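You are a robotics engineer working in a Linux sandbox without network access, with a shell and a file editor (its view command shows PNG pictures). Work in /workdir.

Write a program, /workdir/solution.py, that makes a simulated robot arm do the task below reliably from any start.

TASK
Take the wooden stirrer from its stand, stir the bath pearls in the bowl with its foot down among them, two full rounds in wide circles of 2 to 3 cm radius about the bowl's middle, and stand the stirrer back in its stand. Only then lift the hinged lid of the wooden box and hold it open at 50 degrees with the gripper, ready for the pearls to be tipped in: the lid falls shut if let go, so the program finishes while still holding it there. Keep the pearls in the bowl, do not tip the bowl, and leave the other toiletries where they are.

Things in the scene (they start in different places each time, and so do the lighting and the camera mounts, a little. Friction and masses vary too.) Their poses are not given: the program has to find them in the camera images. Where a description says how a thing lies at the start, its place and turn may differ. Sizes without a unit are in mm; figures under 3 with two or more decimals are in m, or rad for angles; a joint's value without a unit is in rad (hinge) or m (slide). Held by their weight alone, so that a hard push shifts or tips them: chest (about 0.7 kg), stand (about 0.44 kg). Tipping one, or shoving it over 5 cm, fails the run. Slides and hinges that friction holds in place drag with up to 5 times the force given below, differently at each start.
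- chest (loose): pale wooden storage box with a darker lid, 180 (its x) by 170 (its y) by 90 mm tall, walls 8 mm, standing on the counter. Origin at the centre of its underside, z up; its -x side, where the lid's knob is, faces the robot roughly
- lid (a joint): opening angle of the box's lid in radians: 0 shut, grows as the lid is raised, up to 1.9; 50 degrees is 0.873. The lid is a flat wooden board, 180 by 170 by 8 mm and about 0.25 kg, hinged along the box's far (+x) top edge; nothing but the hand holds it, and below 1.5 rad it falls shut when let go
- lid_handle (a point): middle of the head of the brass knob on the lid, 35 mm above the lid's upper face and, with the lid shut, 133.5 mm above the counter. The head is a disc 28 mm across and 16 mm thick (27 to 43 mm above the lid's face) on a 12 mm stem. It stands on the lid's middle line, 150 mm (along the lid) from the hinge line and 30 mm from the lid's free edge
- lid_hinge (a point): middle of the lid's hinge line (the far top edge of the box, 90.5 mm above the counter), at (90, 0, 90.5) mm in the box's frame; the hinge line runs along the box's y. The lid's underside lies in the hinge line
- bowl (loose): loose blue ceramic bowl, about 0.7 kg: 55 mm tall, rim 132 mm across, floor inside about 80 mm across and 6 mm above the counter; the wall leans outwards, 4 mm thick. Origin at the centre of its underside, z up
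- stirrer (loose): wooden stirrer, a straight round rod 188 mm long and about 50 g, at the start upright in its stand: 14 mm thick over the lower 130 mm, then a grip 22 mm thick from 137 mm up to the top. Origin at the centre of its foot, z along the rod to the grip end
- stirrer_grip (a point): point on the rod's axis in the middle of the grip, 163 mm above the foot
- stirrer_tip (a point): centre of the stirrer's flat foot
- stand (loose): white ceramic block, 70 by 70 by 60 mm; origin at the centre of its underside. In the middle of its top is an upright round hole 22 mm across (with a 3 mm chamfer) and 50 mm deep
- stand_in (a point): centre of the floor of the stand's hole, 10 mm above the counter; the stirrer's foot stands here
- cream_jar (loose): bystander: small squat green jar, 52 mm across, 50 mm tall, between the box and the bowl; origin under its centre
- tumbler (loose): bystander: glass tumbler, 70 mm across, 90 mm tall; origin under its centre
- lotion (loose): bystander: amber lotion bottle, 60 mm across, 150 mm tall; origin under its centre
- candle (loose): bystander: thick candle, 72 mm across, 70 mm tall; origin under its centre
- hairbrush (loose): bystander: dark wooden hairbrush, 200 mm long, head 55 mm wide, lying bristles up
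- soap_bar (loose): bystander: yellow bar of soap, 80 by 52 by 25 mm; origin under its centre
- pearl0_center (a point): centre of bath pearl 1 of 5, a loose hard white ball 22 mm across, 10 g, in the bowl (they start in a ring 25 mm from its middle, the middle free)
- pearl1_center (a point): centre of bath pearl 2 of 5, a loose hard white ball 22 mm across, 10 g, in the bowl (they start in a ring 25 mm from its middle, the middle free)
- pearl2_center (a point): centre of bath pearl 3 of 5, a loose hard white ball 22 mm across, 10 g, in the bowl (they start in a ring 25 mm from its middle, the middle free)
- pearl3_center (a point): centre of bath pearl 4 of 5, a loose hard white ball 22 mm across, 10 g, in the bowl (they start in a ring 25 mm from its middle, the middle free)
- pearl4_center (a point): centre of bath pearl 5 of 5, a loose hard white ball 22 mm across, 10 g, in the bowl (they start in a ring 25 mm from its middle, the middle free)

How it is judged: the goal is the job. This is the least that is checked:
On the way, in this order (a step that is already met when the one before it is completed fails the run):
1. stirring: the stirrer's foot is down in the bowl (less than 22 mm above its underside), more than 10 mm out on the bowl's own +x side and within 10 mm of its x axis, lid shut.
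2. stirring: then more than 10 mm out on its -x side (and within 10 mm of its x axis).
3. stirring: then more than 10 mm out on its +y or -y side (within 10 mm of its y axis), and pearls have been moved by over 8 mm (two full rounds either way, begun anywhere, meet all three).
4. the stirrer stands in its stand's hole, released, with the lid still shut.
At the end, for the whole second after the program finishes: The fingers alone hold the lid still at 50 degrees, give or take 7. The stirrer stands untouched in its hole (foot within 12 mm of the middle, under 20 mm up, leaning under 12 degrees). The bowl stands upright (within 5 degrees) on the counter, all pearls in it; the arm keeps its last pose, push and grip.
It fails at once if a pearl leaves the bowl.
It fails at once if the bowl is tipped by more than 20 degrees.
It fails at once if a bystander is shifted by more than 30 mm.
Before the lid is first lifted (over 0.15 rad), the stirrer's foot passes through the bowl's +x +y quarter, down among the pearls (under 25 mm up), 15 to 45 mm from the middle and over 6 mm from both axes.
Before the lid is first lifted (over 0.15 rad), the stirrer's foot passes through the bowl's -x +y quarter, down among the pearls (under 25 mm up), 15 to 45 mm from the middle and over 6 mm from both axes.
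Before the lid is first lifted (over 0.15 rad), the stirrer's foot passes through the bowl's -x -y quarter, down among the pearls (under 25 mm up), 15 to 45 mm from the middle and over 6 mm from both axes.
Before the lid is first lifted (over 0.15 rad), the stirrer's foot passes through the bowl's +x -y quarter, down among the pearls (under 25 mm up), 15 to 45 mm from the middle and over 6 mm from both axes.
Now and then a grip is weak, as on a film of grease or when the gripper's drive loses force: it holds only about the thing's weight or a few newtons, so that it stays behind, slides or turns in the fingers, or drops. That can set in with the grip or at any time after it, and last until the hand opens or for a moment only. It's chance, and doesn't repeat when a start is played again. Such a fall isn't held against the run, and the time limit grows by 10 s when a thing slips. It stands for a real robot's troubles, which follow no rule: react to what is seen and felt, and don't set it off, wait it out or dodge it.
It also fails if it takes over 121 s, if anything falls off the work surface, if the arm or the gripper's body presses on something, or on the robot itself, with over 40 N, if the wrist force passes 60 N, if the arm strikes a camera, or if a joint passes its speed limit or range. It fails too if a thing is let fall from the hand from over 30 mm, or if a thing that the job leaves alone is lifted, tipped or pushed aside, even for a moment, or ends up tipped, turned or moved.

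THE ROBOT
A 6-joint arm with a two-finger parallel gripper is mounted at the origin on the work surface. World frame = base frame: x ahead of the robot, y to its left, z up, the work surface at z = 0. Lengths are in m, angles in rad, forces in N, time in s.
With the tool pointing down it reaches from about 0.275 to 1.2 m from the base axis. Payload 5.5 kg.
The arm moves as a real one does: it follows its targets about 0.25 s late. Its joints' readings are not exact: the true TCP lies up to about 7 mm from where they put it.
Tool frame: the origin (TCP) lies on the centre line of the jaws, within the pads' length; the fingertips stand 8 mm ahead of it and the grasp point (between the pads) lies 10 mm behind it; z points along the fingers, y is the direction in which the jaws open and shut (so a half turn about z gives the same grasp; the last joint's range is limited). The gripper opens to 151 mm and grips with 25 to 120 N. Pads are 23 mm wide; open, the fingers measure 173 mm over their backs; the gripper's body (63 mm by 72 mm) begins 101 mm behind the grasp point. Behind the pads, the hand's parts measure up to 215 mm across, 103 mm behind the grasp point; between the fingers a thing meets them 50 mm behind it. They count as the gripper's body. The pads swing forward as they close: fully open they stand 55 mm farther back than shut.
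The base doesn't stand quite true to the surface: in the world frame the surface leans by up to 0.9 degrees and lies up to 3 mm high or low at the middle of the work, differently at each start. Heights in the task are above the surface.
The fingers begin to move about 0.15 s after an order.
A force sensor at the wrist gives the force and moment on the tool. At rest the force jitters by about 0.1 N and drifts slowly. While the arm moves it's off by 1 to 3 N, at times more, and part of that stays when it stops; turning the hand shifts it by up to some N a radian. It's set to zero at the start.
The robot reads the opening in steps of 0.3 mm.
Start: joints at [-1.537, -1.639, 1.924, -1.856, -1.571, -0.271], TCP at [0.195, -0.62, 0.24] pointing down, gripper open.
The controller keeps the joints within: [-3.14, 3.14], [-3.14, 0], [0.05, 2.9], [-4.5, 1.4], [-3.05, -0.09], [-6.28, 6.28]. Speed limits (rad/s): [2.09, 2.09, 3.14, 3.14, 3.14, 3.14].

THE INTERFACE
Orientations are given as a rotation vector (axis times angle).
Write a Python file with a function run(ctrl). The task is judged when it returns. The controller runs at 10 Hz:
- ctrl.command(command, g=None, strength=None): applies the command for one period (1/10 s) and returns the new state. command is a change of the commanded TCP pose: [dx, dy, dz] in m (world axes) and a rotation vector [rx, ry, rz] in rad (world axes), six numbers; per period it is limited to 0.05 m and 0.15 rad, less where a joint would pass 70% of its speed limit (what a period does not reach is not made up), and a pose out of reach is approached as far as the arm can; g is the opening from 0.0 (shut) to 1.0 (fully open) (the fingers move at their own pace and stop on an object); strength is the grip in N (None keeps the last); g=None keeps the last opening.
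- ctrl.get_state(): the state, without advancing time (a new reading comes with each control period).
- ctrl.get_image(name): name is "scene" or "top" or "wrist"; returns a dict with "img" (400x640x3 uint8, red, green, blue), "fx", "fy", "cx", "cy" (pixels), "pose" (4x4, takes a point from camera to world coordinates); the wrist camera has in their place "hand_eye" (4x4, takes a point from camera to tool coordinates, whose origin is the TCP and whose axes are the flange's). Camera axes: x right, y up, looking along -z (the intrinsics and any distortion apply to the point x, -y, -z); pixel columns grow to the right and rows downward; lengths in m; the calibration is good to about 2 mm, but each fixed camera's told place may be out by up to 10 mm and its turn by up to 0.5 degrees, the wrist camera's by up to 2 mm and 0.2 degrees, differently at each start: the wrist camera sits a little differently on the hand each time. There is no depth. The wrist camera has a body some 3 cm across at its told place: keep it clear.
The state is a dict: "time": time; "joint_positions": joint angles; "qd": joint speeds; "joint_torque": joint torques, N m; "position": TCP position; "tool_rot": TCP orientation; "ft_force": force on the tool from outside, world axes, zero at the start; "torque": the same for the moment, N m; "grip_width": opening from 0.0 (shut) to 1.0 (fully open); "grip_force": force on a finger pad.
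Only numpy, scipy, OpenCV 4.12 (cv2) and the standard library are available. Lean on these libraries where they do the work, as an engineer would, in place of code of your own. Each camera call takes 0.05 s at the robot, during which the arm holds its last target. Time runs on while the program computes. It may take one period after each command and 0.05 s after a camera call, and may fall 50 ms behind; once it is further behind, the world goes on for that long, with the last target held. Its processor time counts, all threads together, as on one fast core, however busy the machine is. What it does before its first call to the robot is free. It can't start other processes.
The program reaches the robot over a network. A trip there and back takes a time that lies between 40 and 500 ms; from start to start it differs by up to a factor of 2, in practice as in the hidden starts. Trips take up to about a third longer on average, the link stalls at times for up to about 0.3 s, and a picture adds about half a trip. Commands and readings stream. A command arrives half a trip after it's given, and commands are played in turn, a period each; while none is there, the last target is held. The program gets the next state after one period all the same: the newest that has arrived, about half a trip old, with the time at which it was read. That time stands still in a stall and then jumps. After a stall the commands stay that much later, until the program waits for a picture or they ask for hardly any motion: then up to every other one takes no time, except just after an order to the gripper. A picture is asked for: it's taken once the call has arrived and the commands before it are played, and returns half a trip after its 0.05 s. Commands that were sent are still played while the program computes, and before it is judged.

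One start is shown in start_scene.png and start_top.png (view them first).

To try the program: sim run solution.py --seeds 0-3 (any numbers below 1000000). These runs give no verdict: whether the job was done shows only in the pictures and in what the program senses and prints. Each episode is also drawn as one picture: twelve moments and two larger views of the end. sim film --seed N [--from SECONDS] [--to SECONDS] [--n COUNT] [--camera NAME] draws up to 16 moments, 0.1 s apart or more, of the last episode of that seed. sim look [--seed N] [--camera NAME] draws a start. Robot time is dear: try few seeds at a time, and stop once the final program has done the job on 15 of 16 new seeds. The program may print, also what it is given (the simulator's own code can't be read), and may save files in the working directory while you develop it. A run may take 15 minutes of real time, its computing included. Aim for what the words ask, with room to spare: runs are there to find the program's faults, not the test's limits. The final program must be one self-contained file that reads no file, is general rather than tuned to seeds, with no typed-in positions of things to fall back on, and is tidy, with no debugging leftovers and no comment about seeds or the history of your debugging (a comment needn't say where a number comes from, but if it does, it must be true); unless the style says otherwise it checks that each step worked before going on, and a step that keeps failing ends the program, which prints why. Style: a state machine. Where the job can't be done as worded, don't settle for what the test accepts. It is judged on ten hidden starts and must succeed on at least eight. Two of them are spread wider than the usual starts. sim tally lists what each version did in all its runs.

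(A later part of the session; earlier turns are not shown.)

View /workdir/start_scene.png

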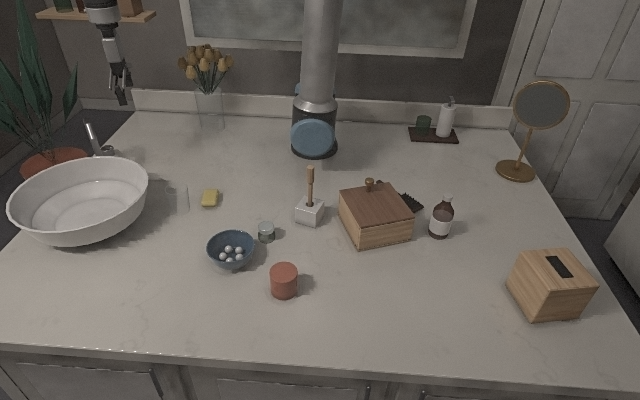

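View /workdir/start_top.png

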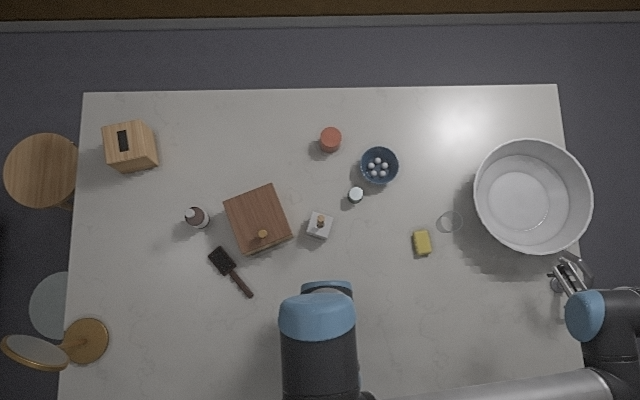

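```bash
cd /workdir; cat > solution.py <<'E'
"""Stir the bath pearls, stand the stirrer back, then hold the box's lid open.

The fixed cameras say roughly where things are.  The wrist camera then fits each
thing's known outline to its colour edges, and watches the stirrer and the lid
while they are held.  `Job` is the state machine: each state checks its own result
and returns the state that follows.  Units are m, rad, N and s.
"""
from collections import Counter
from typing import NamedTuple

import cv2
import numpy as np
from scipy import ndimage, optimize
from scipy.spatial.transform import Rotation

X, Y, UP = np.eye(3)

# The robot
PERIOD = 0.1
FULL_OPENING = 0.151
WRIST_TO_TCP = 0.39
MIN_WRIST_RADIUS = 0.30
TRAVEL_HEIGHT = 0.27            # TCP height that clears the standing stirrer
CONTACT_FORCE = 4.0
BUMP_FORCE = 25.0

# The things
BOWL_HEIGHT, BOWL_RIM, BOWL_BASE, BOWL_FLOOR = 0.055, 0.066, 0.044, 0.006
PEARL_RADIUS = 0.011
SHAFT_RADIUS, SHAFT_END = 0.007, 0.130
GRIP_RADIUS, GRIP_START, ROD_LENGTH = 0.011, 0.137, 0.188
HOLE_DEPTH, HOLE_FLOOR = 0.050, 0.010
LID_LENGTH, LID_WIDTH, LID_THICKNESS = 0.180, 0.170, 0.008
HINGE = np.array([0.090, 0.0, 0.0905])      # in the chest's frame
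KNOB = np.array([-0.150, 0.0, 0.043])       # from the hinge, in the lid's frame
KNOB_DIAMETER = 0.028

# The job
HOLD_STATION = 0.150            # from the stirrer's foot to the TCP
CARRY_HEIGHT = 0.105            # of the stirrer's foot
STIR_RADIUS, STIR_CLEARANCE, STIR_ROUNDS, ROUND_TIME = 0.026, 0.005, 2, 4.0
LID_ANGLE = np.radians(50)
ROD_STRENGTH, KNOB_STRENGTH = 60.0, 40.0
MAX_TRIES = 6


class Failure(Exception):
    """The job cannot go on."""


class GripLost(Exception):
    """The fingers have shut on nothing."""


# ---------------------------------------------------------------- geometry

def rot(axis, angle):
    return Rotation.from_rotvec(axis * angle).as_matrix()


def unit(v):
    return v / np.linalg.norm(v)


def heading(angle):
    return np.array([np.cos(angle), np.sin(angle), 0.0])


def at_height(point, z):
    return np.array([point[0], point[1], z])


def tool_rotation(yaw, pitch):
    """The tool pointing down, pitched about its jaw axis and turned about the vertical."""
    return rot(UP, yaw) @ rot(Y, pitch) @ np.diag([1.0, -1.0, -1.0])


def eased(count):
    """Fractions of the way along a motion that starts and stops gently."""
    return (1 - np.cos(np.pi * np.arange(1, count + 1) / count)) / 2


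def circle(centre, axis, radius, count=24):
    a = unit(np.cross(axis, [0.6, 0.7, 0.4]))
    t = np.linspace(0, 2 * np.pi, count, endpoint=False)[:, None]
    return centre + radius * (np.cos(t) * a + np.sin(t) * np.cross(axis, a))


class Rod(NamedTuple):
    """The stirrer's pose, in the world or in the tool frame."""
    foot: np.ndarray
    axis: np.ndarray

    def at(self, station):
        return self.foot + station * self.axis

    def lean(self):
        """Angle from upright, for a pose in the world."""
        return np.arccos(np.clip(self.axis[2], -1, 1))

    def pivot(self):
        """Angle from the fingers' direction, for a pose in the tool frame."""
        return np.arctan2(-self.axis[0], -self.axis[2])

    def parts(self):
        """Convex pieces; the turned wood is faceted and looks slightly thinner than it is."""
        def ring(station, radius):
            return circle(self.at(station), self.axis, 0.98 * radius)
        neck = ring(SHAFT_END, SHAFT_RADIUS)
        return [np.vstack([ring(0, SHAFT_RADIUS), neck]),
                np.vstack([neck, ring(GRIP_START, GRIP_RADIUS), ring(ROD_LENGTH, GRIP_RADIUS)])]


class Chest(NamedTuple):
    origin: np.ndarray
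    yaw: float
    angle: float = 0.0

    def hinge(self):
        return self.origin + rot(UP, self.yaw) @ HINGE

    def on_lid(self, points):
        return self.hinge() + points @ (rot(UP, self.yaw) @ rot(Y, self.angle)).T

    def parts(self):
        """The lid and, while that is shut, the box under it."""
        bottom = 0.0 if self.angle else -HINGE[2]
        return [self.on_lid(np.array([[x, y, z] for x in (-LID_LENGTH, 0)
                                      for y in (-LID_WIDTH / 2, LID_WIDTH / 2)
                                      for z in (bottom, LID_THICKNESS)]))]


def bowl_parts(origin):
    return [np.vstack([circle(origin, UP, BOWL_BASE), circle(origin + BOWL_HEIGHT * UP, UP, BOWL_RIM, 64)])]


# ------------------------------------------------------------------ vision

class View:
    """A picture with its camera.  `warm` is positive on wood, negative on blue, zero on grey."""

    def __init__(self, shot, tool=None):
        self.focal = np.array([shot["fx"], shot["fy"]])
        self.centre = np.array([shot["cx"], shot["cy"]])
        pose = shot["pose"] if tool is None else tool @ shot["hand_eye"]
        self.axes = pose[:3, :3] * [1, -1, -1]
        self.eye = pose[:3, 3]
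        rgb = shot["img"].astype(np.float32)
        few = rgb[::6, ::6].reshape(-1, 3) + 1
        tint = np.ptp(few, axis=1) / few.max(axis=1)
        few = few[tint <= max(0.2, np.percentile(tint, 10))]
        rgb /= np.median(few[few.sum(axis=1) >= np.median(few.sum(axis=1))], axis=0)
        self.light = (rgb[..., 0] + rgb[..., 2]) / 2
        self.warm = (rgb[..., 0] - rgb[..., 2]) / (0.5 + 0.5 * self.light)

    def project(self, points):
        local = (points - self.eye) @ self.axes
        return local[..., :2] / local[..., 2:] * self.focal + self.centre

    def warmth(self, pixels):
        """`warm` at a two-dimensional array of pixels."""
        return cv2.remap(self.warm, pixels.astype(np.float32), None, cv2.INTER_LINEAR)

    def warmth_at(self, points):
        return self.warmth(self.project(points))


def outline(view, parts, spacing=3.0):
    """Samples on the silhouette of convex parts: weights on their vertices, and outward normals."""
    pixels = [view.project(part).astype(np.float32) for part in parts]
    hulls = [cv2.convexHull(p, returnPoints=False)[:, 0] for p in pixels]
    vertices = np.eye(sum(map(len, parts)))
    weights, normals, first = [], [], 0
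    for k, (corners, hull) in enumerate(zip(pixels, hulls)):
        following = np.roll(hull, -1)
        edges = corners[following] - corners[hull]
        lengths = np.linalg.norm(edges, axis=1)
        run = np.r_[0, np.cumsum(lengths)]
        along = np.arange(spacing / 2, run[-1], spacing)
        e = np.searchsorted(run, along) - 1
        t = ((along - run[e]) / lengths[e])[:, None]
        samples = (corners[hull[e]] + t * edges[e]).tolist()
        bare = np.ones(len(e), bool)
        for j in set(range(len(parts))) - {k}:
            bare &= [cv2.pointPolygonTest(pixels[j][hulls[j]], s, True) < -1 for s in samples]
        weights.append(((1 - t) * vertices[first + hull[e]] + t * vertices[first + following[e]])[bare])
        normals.append((edges[e, ::-1] * [1, -1] / lengths[e, None])[bare])
        first += len(corners)
    return np.vstack(weights), np.vstack(normals)


def find_edges(view, pixels, normals, reach, sign):
    """Where the colour fades outwards near each outline sample, and whether it does so clearly."""
    offsets = np.arange(-reach - 1, reach + 1.1, 0.5)
    lines = pixels[:, None] + offsets[:, None] * normals[:, None]
    sideways = normals[:, None, ::-1] * [1, -1]
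    profile = sign * np.mean([view.warmth(lines + k * sideways) for k in (-1, 0, 1)], axis=0)
    fall = -2 * ndimage.gaussian_filter1d(profile, 2, axis=1, order=1)
    k = 1 + np.argmax((fall * np.exp(-0.5 * (offsets / reach) ** 2))[:, 1:-1], axis=1)
    before, top, after = (fall[np.arange(len(k)), k + i] for i in (-1, 0, 1))
    between = np.clip(0.5 * (before - after) / np.minimum(before - 2 * top + after, -1e-9), -1, 1)
    return pixels + (offsets[k] + 0.5 * between)[:, None] * normals, top > 0.012


def fit_outline(views, parts_of, spread, reaches, sign=1, visible=None):
    """Fit parameters, expected within `spread` of zero, so that the parts' outline meets the edges.

    Returns them with the share of the outline that lies on an edge.
    """
    spread = np.array(spread, float)
    x = np.zeros(len(spread))

    def misses(x):
        vertices = np.vstack(parts_of(x))
        return np.concatenate([np.sum((view.project(weights @ vertices) - edges) * normals, axis=1)
                               for view, weights, normals, edges in matches])

    def cost(x):
        miss, scale = misses(x), reach / 5
        return np.r_[np.sign(miss) * scale * np.sqrt(np.log1p((miss / scale) ** 2)), x / spread]

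    for reach in reaches:
        parts, matches, sought = parts_of(x), [], 0
        for view in views:
            weights, normals = outline(view, parts)
            points = weights @ np.vstack(parts)
            pixels = view.project(points)
            seen = np.all((pixels > 3) & (pixels < np.array(view.warm.shape[::-1]) - 4), axis=1)
            if visible:
                seen &= visible(points, pixels - view.centre)
            if seen.sum() < 12:
                return x, 0.0
            edges, clear = find_edges(view, pixels[seen], normals[seen], reach, sign)
            matches.append((view, weights[seen][clear], normals[seen][clear], edges[clear]))
            sought += seen.sum()
        x = optimize.least_squares(cost, x, x_scale=spread, max_nfev=12, ftol=1e-3).x
    return x, np.sum(np.abs(misses(x)) < 1.2) / sought


def past_open_hand(points, pixels):
    """Which wrist-camera pixels, counted from the centre, the open hand leaves clear."""
    return (pixels[:, 1] < 35) | ((np.abs(pixels[:, 0]) < 125) & (pixels[:, 1] < 85))


def past_shut_hand(points, pixels):
    return (pixels[:, 1] < -3) | ((np.abs(pixels[:, 0]) > 100) & (pixels[:, 1] < 70))


class Grid:
    """The work area as a map, on which shapes are matched."""
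    CELL = 0.004

    def __init__(self):
        self.x, self.y = np.meshgrid(np.arange(0.15, 1.0, self.CELL), np.arange(-0.6, 0.6, self.CELL), indexing="ij")
        self.inside = (self.x > 0.32) & (self.x < 0.9) & (np.abs(self.y) < 0.46)
        side = np.arange(-30, 31) * self.CELL
        self.dx, self.dy = np.meshgrid(side, side, indexing="ij")
        self.radius = np.hypot(self.dx, self.dy)

    def colour(self, view, z, full, shift=0.0):
        """The view's warmth on the level z, as a share of `full`."""
        points = np.dstack([self.x, self.y + shift, np.full_like(self.x, z)])
        return np.clip(view.warmth_at(points) / full, 0, 1)

    def turned(self, angle):
        c, s = np.cos(angle), np.sin(angle)
        return np.abs(c * self.dx + s * self.dy), np.abs(c * self.dy - s * self.dx)

    @staticmethod
    def mean(layer, shape):
        return cv2.filter2D(layer, -1, (shape / shape.sum()).astype(np.float32))

    def contrast(self, layer, inner, outer):
        return self.mean(layer, inner) - self.mean(layer, outer)

    def peak(self, score):
        i = np.unravel_index(np.argmax(np.where(self.inside, score, -np.inf)), score.shape)
        return score[i], np.array([self.x[i], self.y[i], 0.0])


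def survey(top, scene):
    """Rough places of the bowl, the chest and the stirrer, or None if one is not seen."""
    grid = Grid()
    r = grid.radius
    blue = grid.colour(top, BOWL_HEIGHT, -0.2)
    bowl_score, bowl = grid.peak(grid.contrast(blue, (r > 0.04) & (r < 0.064), (r > 0.07) & (r < 0.09)))

    wood = grid.colour(top, HINGE[2] + LID_THICKNESS, 0.25)
    squares = []
    for yaw in np.radians(np.arange(-45, 45, 5)):
        d = np.maximum(*grid.turned(yaw))
        squares.append((*grid.peak(grid.contrast(wood, d < 0.087, (d > 0.09) & (d < 0.11))), yaw))
    chest_score, chest, yaw = max(squares, key=lambda s: s[0])

    # The stirrer is a thin upright stripe from the front and a small spot from above.
    stripe = np.mean([grid.colour(scene, z, 0.2) - np.maximum(*(grid.colour(scene, z, 0.2, s) for s in (-0.02, 0.02)))
                      for z in np.linspace(0.08, 0.19, 8)], axis=0)
    spot = grid.contrast(grid.colour(top, 0.17, 0.2), r < 0.012, (r > 0.03) & (r < 0.05))
    rod_score, rod = grid.peak(ndimage.maximum_filter(stripe, 11) + spot)
    if min(bowl_score, chest_score, rod_score / 2) < 0.35:
        return None
    return bowl, Chest(chest, yaw), Rod(rod + HOLE_FLOOR * UP, UP)


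def fit_bowl(view, guess, reaches, visible):
    x, quality = fit_outline([view], lambda x: bowl_parts(guess + x), [0.05, 0.05, 0.02], reaches, -1, visible)
    return guess + x, quality


def free_spot(view, bowl):
    """The place near the bowl's middle that is farthest from any pearl, as an offset from the middle."""
    side = np.arange(-45, 46) * 0.001
    dx, dy = np.meshgrid(side, side, indexing="ij")
    level = bowl + np.dstack([dx, dy, np.full_like(dx, BOWL_FLOOR + PEARL_RADIUS)])
    warmth = ndimage.median_filter(view.warmth_at(level), 5)
    room = ndimage.distance_transform_edt(warmth < 0.4 * np.percentile(warmth, 30)) * 0.001
    r = np.hypot(dx, dy)
    i = np.unravel_index(np.argmax(np.where(r < STIR_RADIUS, np.minimum(room, 0.016) - 0.1 * r, -1)), r.shape)
    return np.array([dx[i], dy[i], 0.0])


def fit_chest(view, guess):
    """Pose of the shut chest.  Its lid is nearly square, so a quarter turn is tried as well."""
    fits = []
    for yaw in (guess.yaw, guess.yaw - np.copysign(np.pi / 2, guess.yaw)):
        def posed(x):
            return Chest(guess.origin + x[:3], yaw + x[3])
        x, quality = fit_outline([view], lambda x: posed(x).parts(), [0.05, 0.05, 0.02, 0.2],
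                                 (36, 24, 12, 4, 3), visible=past_open_hand)
        fits.append((posed(x), quality))
    return max(fits, key=lambda f: f[1])


def fit_raised_lid(view, guess):
    def posed(x):
        return Chest(guess.origin + x[:3], guess.yaw + x[3], guess.angle + x[4])
    x, quality = fit_outline([view], lambda x: posed(x).parts(), [0.002, 0.002, 0.002, 0.02, 0.2],
                             (24, 10, 4, 3), visible=past_shut_hand)
    return posed(x), quality


def fit_rod(views, guess, side, spread, reaches, visible=None):
    """Fit the stirrer.  `spread` is how far it may shift across, towards `side` and along
    itself, and turn about the across and the `side` directions."""
    across = unit(np.cross(side, guess.axis))
    frame = np.array([across, np.cross(guess.axis, across), guess.axis])

    def posed(x):
        axis = rot(x[3:] @ frame[:2], 1.0) @ guess.axis
        return Rod(guess.at(HOLD_STATION) + x[:3] @ frame - HOLD_STATION * axis, axis)
    x, quality = fit_outline(views, lambda x: posed(x).parts(), spread, reaches, visible=visible)
    return posed(x), quality


def fit_standing_rod(views, guess, lean, reaches):
    """Fit the part of the stirrer that shows above its stand."""
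    above_stand = guess.foot[2] + HOLE_DEPTH + 0.02
    return fit_rod(views, guess, Y, [0.05, 0.05, 0.005, lean, lean], reaches,
                   lambda points, pixels: (points[:, 2] > above_stand) & past_open_hand(points, pixels))


def fit_held_rod(view, last):
    """The stirrer's pose in the tool frame.  Between flat pads it can slide and turn about the jaw axis."""
    slide, turn = np.meshgrid(np.arange(-0.036, 0.025, 0.002), np.radians(np.arange(-30, 30.1, 0.5)))
    pivot = (last.pivot() + turn)[..., None]
    axis, across = -np.sin(pivot) * X - np.cos(pivot) * UP, np.cos(pivot) * X - np.sin(pivot) * UP
    held = -last.foot @ last.axis
    foot = last.at(held) + (slide[..., None] - held) * axis
    score = -np.abs(slide) / 0.2 - np.abs(turn) / 3
    for end, radius, outward in ((foot, SHAFT_RADIUS, -1), (foot + ROD_LENGTH * axis, GRIP_RADIUS, 1)):
        a, b = view.project(end + radius * across), view.project(end - radius * across)
        tip = np.where((outward * (a - b))[..., 1:] > 0, a, b)
        inner, outer = (np.clip(view.warmth(tip + [0, k * outward]) / 0.12, 0, 1) for k in (-2.5, 2.5))
        score = score + inner - outer
    i = np.unravel_index(np.argmax(score), score.shape)
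    return fit_rod([view], Rod(foot[i], axis[i]), Y, [0.001, 0.002, 0.01, 0.02, 0.1], (6, 3, 3))


def loose_rod_guesses(view, count=2):
    """Middles and directions of the most rod-like wooden stripes in a view from high up."""
    grid = Grid()
    wood = grid.colour(view, 0.025, 0.15)
    bright = cv2.remap(view.light, view.project(np.dstack([grid.x, grid.y, np.full_like(grid.x, 0.025)]))
                       .astype(np.float32), None, cv2.INTER_LINEAR) > 0.35
    angles = np.radians(np.arange(0, 180, 6))
    scores = []
    for angle in angles:
        along, off = grid.turned(angle)
        span = along < 0.085
        scores.append(grid.mean(wood * bright, span & (off < 0.005)) - grid.mean(wood, span & (off > 0.016) & (off < 0.026)))
    best, which = np.max(scores, axis=0), np.argmax(scores, axis=0)
    guesses = []
    for _ in range(count):
        i = np.unravel_index(np.argmax(best), best.shape)
        if best[i] > 0.3:
            guesses.append((np.array([grid.x[i], grid.y[i], 0.025]), heading(angles[which[i]])))
        best[np.hypot(grid.x - grid.x[i], grid.y - grid.y[i]) < 0.1] = 0
    return guesses


def fit_loose_rod(views, middle, direction):
    """Fit a fallen stirrer, either way round, flat or propped up at one end."""
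    fits = []
    for way in (direction, -direction):
        for slope in (-0.45, 0.0, 0.45):
            axis = np.cos(slope) * way + np.sin(slope) * UP
            centre = at_height(middle, GRIP_RADIUS + abs(axis[2]) * ROD_LENGTH / 2)
            fits.append(fit_rod(views, Rod(centre - axis * ROD_LENGTH / 2, axis), np.cross(UP, way),
                                [0.03, 0.03, 0.03, 0.3, 0.3], (20, 12, 6, 3), past_open_hand))
    return max(fits, key=lambda f: f[1])


# --------------------------------------------------------------------- arm

class Arm:
    """Streams TCP targets, given as a position, a yaw and a pitch, and watches the grip."""

    def __init__(self, ctrl):
        self.ctrl = ctrl
        self.state = ctrl.get_state()
        self.position = np.array(self.state["position"])
        self.rotation = self.pose()[:3, :3]
        self.yaw, self.pitch = np.arctan2(self.rotation[1, 0], self.rotation[0, 0]), 0.0
        self.held = None        # thickness of what the fingers hold, and the strength ordered
        self.weak = False       # the present grip has been felt or seen to give way

    def pose(self):
        pose = np.eye(4)
        pose[:3, :3] = Rotation.from_rotvec(self.state["tool_rot"]).as_matrix()
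        pose[:3, 3] = self.state["position"]
        return pose

    def force(self):
        return np.array(self.state["ft_force"])

    def width(self):
        return self.state["grip_width"] * FULL_OPENING

    def step(self, position=None, yaw=None, pitch=None, **gripper):
        position = self.position if position is None else position
        self.yaw = self.yaw if yaw is None else yaw
        self.pitch = self.pitch if pitch is None else pitch
        rotation = tool_rotation(self.yaw, self.pitch)
        turn = Rotation.from_matrix(rotation @ self.rotation.T).as_rotvec()
        self.state = self.ctrl.command(np.r_[position - self.position, turn], **gripper)
        self.position, self.rotation = position, rotation
        if self.held:
            thickness, strength = self.held
            self.weak |= self.state["grip_force"] < 0.5 * strength
            if self.width() < thickness / 2:
                self.held = None
                raise GripLost

    def wait(self, seconds):
        for _ in range(round(seconds / PERIOD)):
            self.step()

    def move(self, position, yaw=None, pitch=None, speed=0.25, turn_rate=0.8):
        """Move along a straight line.  Backs off and fails if the hand runs into something."""
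        start = np.r_[self.position, self.yaw, self.pitch]
        change = np.r_[position, self.yaw if yaw is None else yaw, self.pitch if pitch is None else pitch] - start
        seconds = max(np.linalg.norm(change[:3]) / speed, np.linalg.norm(change[3:]) / turn_rate)
        for s in eased(int(seconds / PERIOD) + 3):
            target = start + s * change
            self.step(target[:3], *target[3:])
            if np.linalg.norm(self.force()) > BUMP_FORCE and self.force() @ change[:3] < 0:
                self.step(np.array(self.state["position"]))
                raise Failure("the hand ran into something")

    def rise(self, height=TRAVEL_HEIGHT):
        if self.position[2] < height - 0.005:
            self.move(at_height(self.position, height))

    def arrived(self):
        turn = Rotation.from_matrix(self.rotation @ self.pose()[:3, :3].T).magnitude()
        return np.linalg.norm(self.state["position"] - self.position) < 0.001 and turn < 0.005

    def settle(self):
        """Wait for the arm to reach its target; what the controller cut short is commanded again."""
        for _ in range(3):
            for _ in range(20):
                if self.arrived():
                    return
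                self.step()
            goal = self.position
            self.position, self.rotation = np.array(self.state["position"]), self.pose()[:3, :3]
            self.move(goal)
        raise Failure("the arm does not reach its target")

    def press_down(self, height, lead=0.0025):
        """Descend to a TCP height, never more than `lead` ahead of the arm's reported place,
        which bounds the force however late the readings are.  Returns the force met, or None."""
        rest = self.force()
        for _ in range(150):
            felt, reported = self.force() - rest, self.state["position"][2]
            if np.linalg.norm(felt) > CONTACT_FORCE:
                self.step(at_height(self.position, reported + 0.0005))
                return felt
            if reported < height + 0.0005:
                return None
            lowest = max(height, reported - lead, self.position[2] - lead / 4)
            self.step(at_height(self.position, min(self.position[2], lowest)))
        raise Failure("the arm does not descend")

    def open(self, width):
        self.held, self.weak = None, False
        self.step(g=width / FULL_OPENING)

    def release(self, width):
        """Open the fingers and wait until they are seen to have let go."""
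        self.open(width)
        for _ in range(30):
            if self.width() > width - 0.005:
                return
            self.step()
        raise Failure("the gripper does not open")

    def grip(self, thickness, strength):
        """Shut the fingers; True if they stop on something of the given thickness."""
        self.step(g=0.0, strength=strength)
        widths = []
        for _ in range(30):
            self.step()
            widths.append(self.width())
            still = len(widths) > 3 and np.ptp(widths[-3:]) < 0.001
            if still and (self.state["grip_force"] > 0 or widths[-1] < thickness / 2):
                break
        if abs(self.width() - thickness) > 0.005:
            return False
        self.held = thickness, strength
        return True

    def look(self):
        """A wrist picture taken at rest, placed in the world."""
        self.wait(0.3)
        for _ in range(3):
            shot = self.ctrl.get_image("wrist")
            self.state = self.ctrl.get_state()
            if self.arrived():
                break
            self.settle()
        self.shot = shot
        return View(shot, self.pose())

    def look_in_hand(self, fresh=True):
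        """A wrist picture placed in the tool frame."""
        if fresh:
            self.shot = self.ctrl.get_image("wrist")
        return View(self.shot, np.eye(4))


# ----------------------------------------------------------- state machine

class Job:
    def __init__(self, ctrl):
        self.ctrl = ctrl
        self.arm = Arm(ctrl)
        self.bowl = self.chest = None
        self.rod = None         # the stirrer in the world, while it is not held
        self.hold = None        # the stirrer in the tool frame, while it is
        self.hole = None        # floor of the stand's hole
        self.stir_level = None  # height of the foot while stirring
        self.rounds = 0
        self.stirrer_done = False
        self.problem = "nothing"

    def run(self):
        state, tries = self.survey, Counter()
        while state:
            tries[state] += 1
            if tries[state] > MAX_TRIES:
                raise Failure(f"{state.__name__} keeps failing; last problem: {self.problem}")
            try:
                state = state()
            except GripLost:
                state = (self.retry(self.find_chest, "the knob slipped out of the fingers") if self.stirrer_done
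                         else self.retry(self.search_stirrer, "the stirrer slipped out of the fingers"))

    def retry(self, state, problem):
        self.problem = problem
        print(f"{self.arm.state['time']:.1f} s: {problem}; next: {state.__name__}")
        return state

    # Helpers for the held stirrer

    def foot(self):
        return self.arm.position + self.arm.rotation @ self.hold.foot

    def tcp_for(self, foot):
        return foot - self.arm.rotation @ self.hold.foot

    def move_foot(self, foot, speed=0.15):
        """Bring the foot to a place, with the stirrer upright however it sits in the fingers."""
        pitch = self.hold.pivot()
        self.arm.move(foot - tool_rotation(0.0, pitch) @ self.hold.foot, 0.0, pitch, speed)

    def press_foot(self, height, lead=0.0025):
        return self.arm.press_down(self.tcp_for(height * UP)[2], lead)

    def stirrer_moved(self, fresh=True):
        """Look at the stirrer in the fingers; if it has moved there, note its new pose."""
        seen, quality = fit_held_rod(self.arm.look_in_hand(fresh), self.hold)
        if quality < 0.3:
            self.arm.wait(0.6)
            seen, quality = fit_held_rod(self.arm.look_in_hand(), self.hold)
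        if quality < 0.3:
            raise Failure("the fingers hold something, but the stirrer is not seen in them")
        shift = seen.foot - self.hold.foot
        slide = shift @ self.hold.axis
        moved = abs(slide) > 0.004 or np.linalg.norm(shift - slide * self.hold.axis) > 0.0025
        if moved:
            self.hold, self.arm.weak = seen, True
        return moved

    def next_with_stirrer(self):
        return self.enter_bowl if self.rounds < STIR_ROUNDS else self.insert_stirrer

    # Finding things

    def survey(self):
        found = survey(View(self.ctrl.get_image("top")), View(self.ctrl.get_image("scene")))
        if found is None:
            return self.retry(self.survey, "the bowl, the box or the stirrer is not seen")
        self.bowl, self.chest, self.rod = found
        self.arm.rise(TRAVEL_HEIGHT + 0.02)
        return self.find_bowl

    def find_bowl(self):
        self.arm.move(at_height(self.bowl - 0.015 * X, TRAVEL_HEIGHT), 0.0, speed=0.35)
        self.bowl, quality = fit_bowl(self.arm.look(), self.bowl, (30, 20, 10, 4, 3), past_open_hand)
        if quality < 0.7:
            return self.retry(self.find_bowl, "the bowl's rim is not clear")
        return self.find_stirrer

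    def find_stirrer(self):
        """Two views of the stirrer as it first stands, which also place the stand's hole."""
        self.arm.move(at_height(self.rod.foot + [-0.02, 0.08, 0], TRAVEL_HEIGHT - 0.02))
        views = [self.arm.look()]
        rod, _ = fit_standing_rod(views, self.rod, 0.002, (40, 30, 20, 10, 4))
        self.arm.move(at_height(rod.foot, TRAVEL_HEIGHT - 0.045))
        views.append(self.arm.look())
        rod, quality = fit_standing_rod(views, rod, 0.01, (12, 6, 3, 3))
        if quality < 0.5:
            return self.retry(self.find_stirrer, "the stirrer is not clear")
        self.rod, self.hole = rod, rod.foot
        return self.grasp_stirrer

    def search_stirrer(self):
        """Find the stirrer after it has left the fingers."""
        arm = self.arm
        lost_at = arm.position
        arm.release(0.06)
        arm.rise()
        arm.open(FULL_OPENING)
        for shift in (0.04, -0.1, 0.2):
            arm.move(at_height(lost_at + shift * X, 0.5), 0.0, 0.0)
            high = arm.look()
            for place in (self.hole, at_height(lost_at, self.bowl[2] + BOWL_FLOOR)):
                rod, quality = fit_standing_rod([high], Rod(place, UP), 0.1, (20, 12, 6, 3))
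                if quality > 0.7 and rod.lean() < 0.3 and self.confirm_standing(rod):
                    return self.grasp_stirrer
            for middle, direction in loose_rod_guesses(high):
                if self.confirm_fallen(high, middle, direction):
                    return self.grasp_stirrer
        raise Failure("the stirrer has dropped and cannot be found")

    def confirm_standing(self, rod):
        views = []
        for offset in ([-0.02, 0.07, 0], [0.01, -0.03, 0]):
            self.arm.move(at_height(rod.at(HOLD_STATION) + offset, TRAVEL_HEIGHT - 0.02), 0.0, 0.0)
            views.append(self.arm.look())
            rod, quality = fit_standing_rod(views, rod, 0.1, (20, 10, 4, 3))
        self.rod = rod
        return quality > 0.5

    def confirm_fallen(self, high, middle, direction):
        rod, quality = fit_loose_rod([high], middle, direction)
        if quality < 0.3:
            return False
        # Two close views with the stirrer across the picture, one from either side of it.
        yaw = np.arctan(-direction[0] / (direction[1] or 1e-9))
        views = []
        for offset in (-0.06, 0.04):
            self.arm.move(at_height(middle + offset * heading(yaw), 0.24), yaw, 0.0)
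            views.append(self.arm.look())
        self.rod, quality = fit_loose_rod(views, at_height(rod.at(ROD_LENGTH / 2), 0), direction)
        return quality > 0.55

    # Stirring

    def grasp_pose(self):
        """TCP, yaw and pitch for the stirrer: along it if it stands, else tilted towards its foot."""
        rod, lean = self.rod, self.rod.lean()
        yaw = np.arctan2(-rod.axis[1], -rod.axis[0])
        if lean < 0.04:
            return rod.at(HOLD_STATION), 0.0, 0.0
        if lean < 0.35:
            flip = abs(yaw) > np.pi / 2
            return rod.at(HOLD_STATION), yaw - flip * np.copysign(np.pi, yaw), lean if flip else -lean
        grip = rod.at((GRIP_START + ROD_LENGTH) / 2)
        for tilt in np.arange(np.clip(lean - 1.0, 0.35, 0.85), 0, -0.05):
            fingers = tool_rotation(yaw, -tilt)[:, 2]
            if np.linalg.norm((grip - WRIST_TO_TCP * fingers)[:2]) > MIN_WRIST_RADIUS:
                return grip + 0.008 * fingers, yaw, -tilt
        raise Failure("the stirrer lies out of reach")

    def grasp_stirrer(self):
        arm = self.arm
        tcp, yaw, pitch = self.grasp_pose()
        back = -tool_rotation(yaw, pitch)[:, 2]
        arm.open(0.05)
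        if self.rod.lean() < 0.35:
            if arm.position[2] > tcp[2] + 0.03:
                arm.move(tcp + 0.065 * back, yaw, pitch)
            arm.release(0.05)
            arm.move(tcp, yaw, pitch, speed=0.1)
            arm.wait(0.2)
        else:
            arm.move(at_height(tcp, 0.22), yaw, pitch)
            arm.move(tcp + 0.02 * UP, speed=0.12)
            arm.settle()
            if arm.press_down(tcp[2]) is not None:
                arm.move(arm.position + 0.004 * UP)
            arm.settle()
        if not arm.grip(2 * GRIP_RADIUS, ROD_STRENGTH):
            return self.retry(self.search_stirrer, "the fingers missed the stirrer")
        foot, axis = arm.rotation.T @ (self.rod.foot - arm.position), arm.rotation.T @ self.rod.axis
        self.hold = Rod(foot * [1, 0, 1], unit(axis * [1, 0, 1]))
        return self.lift_stirrer

    def lift_stirrer(self):
        """Lift a little, see that the stirrer has come along, then lift it clear."""
        arm = self.arm
        standing = self.rod.lean() < 0.35
        way, start = self.rod.axis if standing else UP, arm.position
        if not arm.weak:
            arm.move(start + 0.018 * way, speed=0.06)
            arm.wait(0.3)
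            seen, quality = fit_held_rod(arm.look_in_hand(), self.hold)
            arm.weak |= quality < 0.3 or np.linalg.norm(seen.at(HOLD_STATION) - self.hold.at(HOLD_STATION)) > 0.009
            self.hold = seen
        if arm.weak:
            arm.move(start + 0.002 * way, speed=0.04)
            arm.settle()
            arm.release(0.05)
            return self.retry(self.grasp_stirrer if standing else self.search_stirrer, "the grip on the stirrer is weak")
        if standing:
            arm.move(start + (CARRY_HEIGHT - HOLE_FLOOR) * way, speed=0.12)
        else:
            arm.rise(CARRY_HEIGHT + ROD_LENGTH)
            arm.move(arm.position, pitch=0.0)
            arm.move(at_height(self.hole, arm.position[2]), 0.0, turn_rate=1.0)
            arm.move(arm.position, pitch=self.hold.pivot())
        self.stirrer_moved()
        return self.next_with_stirrer()

    def enter_bowl(self):
        """Lower the foot between the pearls until the floor is felt."""
        arm = self.arm
        self.move_foot(self.bowl + CARRY_HEIGHT * UP, speed=0.2)
        view = arm.look()
        self.stirrer_moved(fresh=False)
        bowl, quality = fit_bowl(view, self.bowl, (12, 6, 3), past_shut_hand)
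        if quality > 0.6:
            self.bowl = bowl
        floor = self.bowl + BOWL_FLOOR * UP + free_spot(view, self.bowl)
        for _ in range(3):
            self.move_foot(floor + (2 * PEARL_RADIUS + 0.008) * UP, speed=0.1)
            arm.settle()
            if not self.stirrer_moved():
                break
        touched = self.press_foot(floor[2] + 0.005, lead=0.008) is not None or self.press_foot(floor[2] - 0.007) is not None
        if touched and self.foot()[2] > floor[2] + 0.008:
            arm.move(arm.position + 0.08 * UP, speed=0.1)
            return self.retry(self.enter_bowl, "the foot came down on a pearl")
        self.stir_level = floor[2] + STIR_CLEARANCE
        if arm.weak or not touched:
            return self.retry(self.regrip_in_bowl, "the stirrer gives way in the fingers")
        self.stir_level = self.foot()[2] + STIR_CLEARANCE
        self.bowl = at_height(self.bowl, self.foot()[2] - BOWL_FLOOR)
        return self.stir

    def stir(self):
        """Spiral out to the circle and go round it; a round counts if the stirrer sat firm through it."""
        arm = self.arm
        offset = self.foot() - self.bowl
        radius, angle = np.linalg.norm(offset[:2]), np.arctan2(offset[1], offset[0])
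        middle = at_height(self.bowl, self.stir_level)
        arm.move(self.tcp_for(at_height(self.foot(), self.stir_level)))

        def sweep(turns, new_radius):
            nonlocal radius, angle
            for s in np.linspace(0, 1, round(turns * ROUND_TIME / PERIOD) + 1)[1:]:
                r = radius + s * (new_radius - radius)
                arm.step(self.tcp_for(middle + r * heading(angle + 2 * np.pi * turns * s)))
                if arm.weak:
                    return
            radius, angle = new_radius, angle + 2 * np.pi * turns

        sweep(0.35, STIR_RADIUS)
        while self.rounds < STIR_ROUNDS and not arm.weak:
            sweep(1.05, STIR_RADIUS)
            self.stirrer_moved()
            self.rounds += not arm.weak
        if arm.weak:
            self.rounds = 0
            return self.retry(self.regrip_in_bowl, "the stirrer gives way in the fingers")
        sweep(0.2, STIR_RADIUS / 2)
        return self.leave_bowl

    def regrip_in_bowl(self):
        """Stand the stirrer upright on the bowl's floor, open the fingers a little and grip afresh."""
        arm = self.arm
        floor = self.bowl[2] + BOWL_FLOOR
        arm.settle()
        self.stirrer_moved()
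        for _ in range(4):
            offset = at_height(self.foot() - self.bowl, 0)
            offset *= min(1, STIR_RADIUS / max(np.linalg.norm(offset), 1e-6))
            self.move_foot(at_height(self.bowl + offset, floor + 0.002), speed=0.04)
            arm.settle()
            if not self.stirrer_moved():
                break
        self.press_foot(floor - 0.003)
        arm.settle()
        arm.open(2 * GRIP_RADIUS + 0.008)
        arm.wait(0.2)
        if not arm.grip(2 * GRIP_RADIUS, ROD_STRENGTH):
            return self.retry(self.search_stirrer, "the fingers missed the stirrer")
        self.stirrer_moved()
        arm.weak = False
        self.stir_level = self.foot()[2] + STIR_CLEARANCE
        return self.stir if self.rounds < STIR_ROUNDS else self.leave_bowl

    def leave_bowl(self):
        arm = self.arm
        if not arm.weak:
            arm.move(arm.position + 0.012 * UP, speed=0.06)
            arm.wait(0.2)
            self.stirrer_moved()
        if arm.weak:
            return self.retry(self.regrip_in_bowl, "the stirrer stays behind in the bowl")
        self.move_foot(at_height(self.foot(), self.bowl[2] + CARRY_HEIGHT), speed=0.15)
        return self.insert_stirrer

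    def insert_stirrer(self):
        """Feel the foot into the hole and down to its floor."""
        arm = self.arm
        self.move_foot(at_height(self.hole, CARRY_HEIGHT), speed=0.2)
        self.stirrer_moved()
        mouth = self.hole + HOLE_DEPTH * UP
        aim = mouth
        for attempt in range(8):
            for _ in range(3):
                self.move_foot(aim + 0.007 * UP, speed=0.08)
                arm.settle()
                if not self.stirrer_moved():
                    break
            felt = self.press_foot(mouth[2] - 0.008, lead=0.003)
            if felt is None and not self.stirrer_moved():
                break
            if felt is not None:
                # The chamfer pushes towards the middle; the flat top gives no hint, so try round about.
                push = at_height(felt, 0)
                sloped = np.linalg.norm(push) > 0.4 * abs(felt[2])
                aim = aim + 0.003 * unit(push) if sloped else mouth + 0.007 * heading(2.4 * attempt)
            arm.move(arm.position + 0.015 * UP, speed=0.08)
        else:
            raise Failure("the stirrer does not go into the stand's hole")
        arm.move(self.tcp_for(at_height(self.foot(), self.hole[2] + 0.006)), speed=0.04)
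        self.press_foot(self.hole[2] - 0.005)
        return self.release_stirrer

    def release_stirrer(self):
        arm = self.arm
        arm.wait(0.3)
        arm.release(0.06)
        arm.rise(TRAVEL_HEIGHT - 0.02)
        arm.open(FULL_OPENING)
        arm.move(at_height(self.hole + [-0.01, 0.04, 0], TRAVEL_HEIGHT - 0.02), 0.0, 0.0)
        rod, quality = fit_standing_rod([arm.look()], Rod(self.hole, UP), 0.1, (40, 24, 12, 4, 3))
        in_hole = np.linalg.norm((rod.at(HOLE_DEPTH) - self.hole)[:2]) < 0.012 and abs(rod.foot[2] - self.hole[2]) < 0.015
        if quality < 0.4 or not in_hole:
            return self.retry(self.search_stirrer, "the stirrer is not seen standing in its hole")
        self.stirrer_done = True
        return self.find_chest

    # The lid

    def find_chest(self):
        arm = self.arm
        if arm.pitch or arm.position[2] < TRAVEL_HEIGHT - 0.03:
            arm.release(0.06)
            arm.move(arm.position - 0.05 * arm.rotation[:, 2])
            arm.rise(TRAVEL_HEIGHT - 0.02)
        arm.open(FULL_OPENING)
        arm.move(at_height(self.chest.origin - 0.025 * heading(self.chest.yaw), TRAVEL_HEIGHT + 0.01), self.chest.yaw, 0.0)
        self.chest, quality = fit_chest(arm.look(), self.chest)
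        if quality < 0.7:
            return self.retry(self.find_chest, "the lid's outline is not clear")
        return self.grasp_knob

    def grasp_knob(self):
        arm = self.arm
        tcp = self.chest.on_lid(KNOB) - 0.009 * UP
        arm.open(0.055)
        arm.move(tcp + 0.1 * UP, self.chest.yaw)
        arm.release(0.055)
        arm.move(tcp, speed=0.12)
        arm.wait(0.2)
        if not arm.grip(KNOB_DIAMETER, KNOB_STRENGTH) or arm.weak:
            return self.retry(self.find_chest, "the grip on the knob is not sound")
        return self.open_lid

    def swing_lid(self, angle):
        """Turn the hand about the hinge line, yielding slowly to any force beyond the lid's weight."""
        arm = self.arm
        hinge, axis = self.chest.hinge(), heading(self.chest.yaw + np.pi / 2)
        lever, pitch = arm.position - hinge, arm.pitch
        for s in eased(int(abs(angle) / 0.22 / PERIOD) + 4):
            load = np.linalg.norm(arm.force())
            if load > 1.5 * BUMP_FORCE:
                raise Failure("the lid is jammed")
            if load > 6:
                hinge = hinge + 1e-5 * (load - 6) * unit(arm.force())
            arm.step(hinge + rot(axis, s * angle) @ lever, pitch=pitch + s * angle)

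    def open_lid(self):
        self.swing_lid(LID_ANGLE)
        return self.check_lid

    def check_lid(self):
        """Measure the lid's angle, and finish if it is right and the knob sits firm in the fingers."""
        arm = self.arm
        lid, quality = fit_raised_lid(arm.look(), self.chest._replace(angle=arm.pitch))
        arm.wait(0.2)
        slid = np.linalg.norm(lid.on_lid(KNOB) - (arm.position - 0.009 * arm.rotation[:, 2]))
        if quality < 0.5:
            return self.retry(self.check_lid, "the raised lid is not clear")
        if arm.weak or slid > 0.006:
            self.swing_lid(0.03 - lid.angle)
            arm.settle()
            return self.retry(self.find_chest, "the knob gives way in the fingers")
        if abs(lid.angle - LID_ANGLE) > np.radians(2.5):
            self.swing_lid(LID_ANGLE - lid.angle)
            return self.retry(self.check_lid, f"the lid stood at {np.degrees(lid.angle):.0f} degrees")
        print(f"Done: the lid is held at {np.degrees(lid.angle):.1f} degrees.")
        return None


def run(ctrl):
    cv2.setNumThreads(1)
    try:
        Job(ctrl).run()
    except Failure as failure:
        print(f"Stopped: {failure}.")
E
cat > hooks.py <<'E'

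# ======== development harness (not part of the solution)
import pickle, os, time, traceback
np.set_printoptions(precision=4, suppress=True, linewidth=160)
REC = dict(shots=[], log=[], dbg=[]); CUR = dict(state='', t0=0, n=0, job=None, seen=Counter())
FAULT = None
#FAULT#
class Proxy:
    def __init__(s, c): s.c = c; s.g = 1.0; s.until = -1; s.k = 0; s.fired = False
    def get_state(s): return s.c.get_state()
    def command(s, cmd, g=None, strength=None):
        s.k += 1; CUR['n'] += 1; job = CUR['job']
        if g is not None: s.g = g
        if FAULT and not s.fired and CUR['state'] == FAULT[0] and CUR['n'] >= FAULT[1]:
            s.fired = True; print('  FAULT', FAULT)
            if FAULT[2] == 'flag': job.arm.weak = True
            else: g = FAULT[2] / 151; s.until = s.k + FAULT[3]
        elif s.k < s.until and g is not None and g > 0: s.until = -1
        elif s.k == s.until: g = s.g
        st = s.c.command(cmd, g=g, strength=strength)
        REC['log'].append((CUR['state'], st, job.foot() if job and job.hold is not None and job.arm.held else None)); return st
    def get_image(s, n):
        im = s.c.get_image(n); REC['shots'].append((CUR['state'], n, im, s.c.get_state())); return im
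_vi = View.__init__
def vi(self, shot, tool=None): _vi(self, shot, tool); self.img = shot['img']
View.__init__ = vi
_fo = fit_outline
def fit_outline(views, parts_of, *a, **k):
    x, q = _fo(views, parts_of, *a, **k); P = parts_of(x)
    for v in views: REC['dbg'].append((CUR['state'], v.img, [v.project(p) for p in P], q))
    return x, q
def trace(name, fmt):
    f = globals()[name]
    def w(*a, **k):
        r = f(*a, **k); print('     ', name, fmt(r, *a)); return r
    globals()[name] = w
rf = lambda r, *a: f'{r[0].foot*1e3} ax {r[0].axis} q={r[1]:.2f}'
trace('fit_held_rod', lambda r, *a: f'{np.round(r[0].foot*1e3,1)} piv {np.degrees(r[0].pivot()):.1f} q={r[1]:.2f}')
trace('fit_standing_rod', rf); trace('fit_loose_rod', rf)
trace('fit_bowl', lambda r, *a: f'{r[0]} q={r[1]:.2f}'); trace('free_spot', lambda r, *a: r * 1e3)
trace('fit_chest', lambda r, *a: f'{r[0].origin} {r[0].yaw:.3f} q={r[1]:.2f}')
trace('fit_raised_lid', lambda r, v, g: f'{(r[0].origin-g.origin)*1e3} {np.degrees(r[0].angle):.1f} q={r[1]:.2f}')
trace('loose_rod_guesses', lambda r, *a: r)
_pd = Arm.press_down
def pd(self, h, *a, **k):
    r = _pd(self, h, *a, **k); print('      press', round((self.position[2]-h)*1e3,1), 'above limit', r); return r
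Arm.press_down = pd
import functools
for nm in 'survey find_bowl find_stirrer search_stirrer grasp_stirrer lift_stirrer enter_bowl stir regrip_in_bowl leave_bowl insert_stirrer release_stirrer find_chest grasp_knob open_lid check_lid'.split():
    def mk(f):
        @functools.wraps(f)
        def w(self):
            CUR.update(state=f.__name__, n=0, job=self); i = len(REC['log'])
            print(f"[{self.arm.state['time']:.1f}] {f.__name__}")
            try: return f(self)
            finally:
                L = REC['log'][i:]
                if L:
                    F = max(np.linalg.norm(l[1]['ft_force']) for l in L)
                    if F > 3: print(f'      maxF {F:.1f}')
        return w
    setattr(Job, nm, mk(getattr(Job, nm)))
_run = run
def run(ctrl):
    try: _run(Proxy(ctrl))
    except Exception: print(traceback.format_exc())
    j = CUR['job']; REC['bowl'] = j.bowl; REC['hole'] = j.hole
    fn = f"/workdir/data/r_{abs(REC['shots'][0][2]['pose'][0,3]*1e5)%1000:03.0f}_{TAG}.pkl"; print(fn)
    pickle.dump(REC, open(fn, 'wb'))
E
cat > dev.sh <<'E'
#!/bin/bash
# dev.sh seeds tag [fault]
(cat solution.py; sed "s/#FAULT#/TAG='$2'; FAULT=${3:-None}/" hooks.py) > dev_$2.py; sim run dev_$2.py --seeds $1; rm dev_$2.py
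E
chmod +x dev.sh
cat > t2.py <<'E'
from solution import *
import pickle,glob,time
np.set_printoptions(precision=1,suppress=True)
for f in sorted(glob.glob('data/b*')):
    D=pickle.load(open(f,'rb')); h=Rod(np.array([0,0,.15]),-UP)
    t=time.time();print(survey(View(D['top']),View(D['scene'])),time.time()-t)
    for k in 'up over in in2 stir30 stir60 stir90 stir120 stirred above'.split():
        t=time.time();r,q=fit_held_rod(View(D[k],np.eye(4)),h); print(k,r.foot*1e3,r.at(.15)*1e3,'%.1f %.2f %.3f'%(np.degrees(r.pivot()),q,time.time()-t))
        if k=='up':h=r
E
python3 t2.py
```

```text
(array([0.6, 0.2, 0. ]), Chest(origin=array([ 0.6, -0.2,  0. ]), yaw=np.float64(0.0), angle=0.0), Rod(foot=array([ 0.4, -0. ,  0. ]), axis=array([0., 0., 1.]))) 0.13812661170959473
up [  2.4   0.5 150.6] [-0.4  0.   0.7] 1.1 0.91 0.023
over [  3.4   0.5 150.8] [-0.4 -0.1  0.8] 1.4 0.72 0.024
in [  3.    1.4 150.2] [-0.1  0.2  0.2] 1.2 0.78 0.025
in2 [  3.2   0.2 140.9] [-0.5  0.3 -9.1] 1.4 0.71 0.024
stir30 [  2.5  -0.4 140.9] [-0.6  0.2 -9.1] 1.1 0.73 0.023
stir60 [  3.7   1.3 141. ] [-0.6  0.3 -8.9] 1.7 0.83 0.023
stir90 [  2.2  -0.  141. ] [-0.6  0.1 -9. ] 1.1 0.68 0.034
stir120 [  3.   -0.2 140.3] [-0.2  0.2 -9.6] 1.2 0.69 0.025
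stirred [  3.1   0.2 140.9] [-0.5  0.3 -9. ] 1.4 0.68 0.027
above [  2.8   0.5 142.2] [-1.2  0.2 -7.7] 1.6 0.81 0.026
(array([ 0.7, -0.2,  0. ]), Chest(origin=array([0.5, 0.2, 0. ]), yaw=np.float64(-0.17453292519943295), angle=0.0), Rod(foot=array([0.5, 0. , 0. ]), axis=array([0., 0., 1.]))) 0.1316981315612793
up [  0.5  -0.4 151.1] [-1.   0.2  1.1] 0.6 0.92 0.021
over [  1.3  -0.6 151.3] [-0.9  0.3  1.3] 0.8 0.69 0.025
in [  1.3  -0.3 149.2] [ 0.1  0.5 -0.7] 0.5 0.69 0.026
in2 [  1.5  -0.4 149.6] [-0.1  0.5 -0.4] 0.6 0.68 0.028
stir30 [  2.3  -0.5 149.3] [ 0.1  0.4 -0.6] 0.8 0.65 0.027
stir60 [  2.3   0.4 150.7] [-0.6  0.4  0.7] 1.1 0.79 0.027
stir90 [  0.5   0.3 149.7] [-0.2  0.4 -0.3] 0.3 0.73 0.030
stir120 [  1.9  -1.3 149.6] [-0.1  0.3 -0.4] 0.7 0.69 0.027
stirred [  1.9  -0.3 150.1] [-0.2  0.4  0.1] 0.8 0.67 0.023
above [  0.8  -0.6 153. ] [-1.8  0.3  3.1] 1.0 0.91 0.023
```

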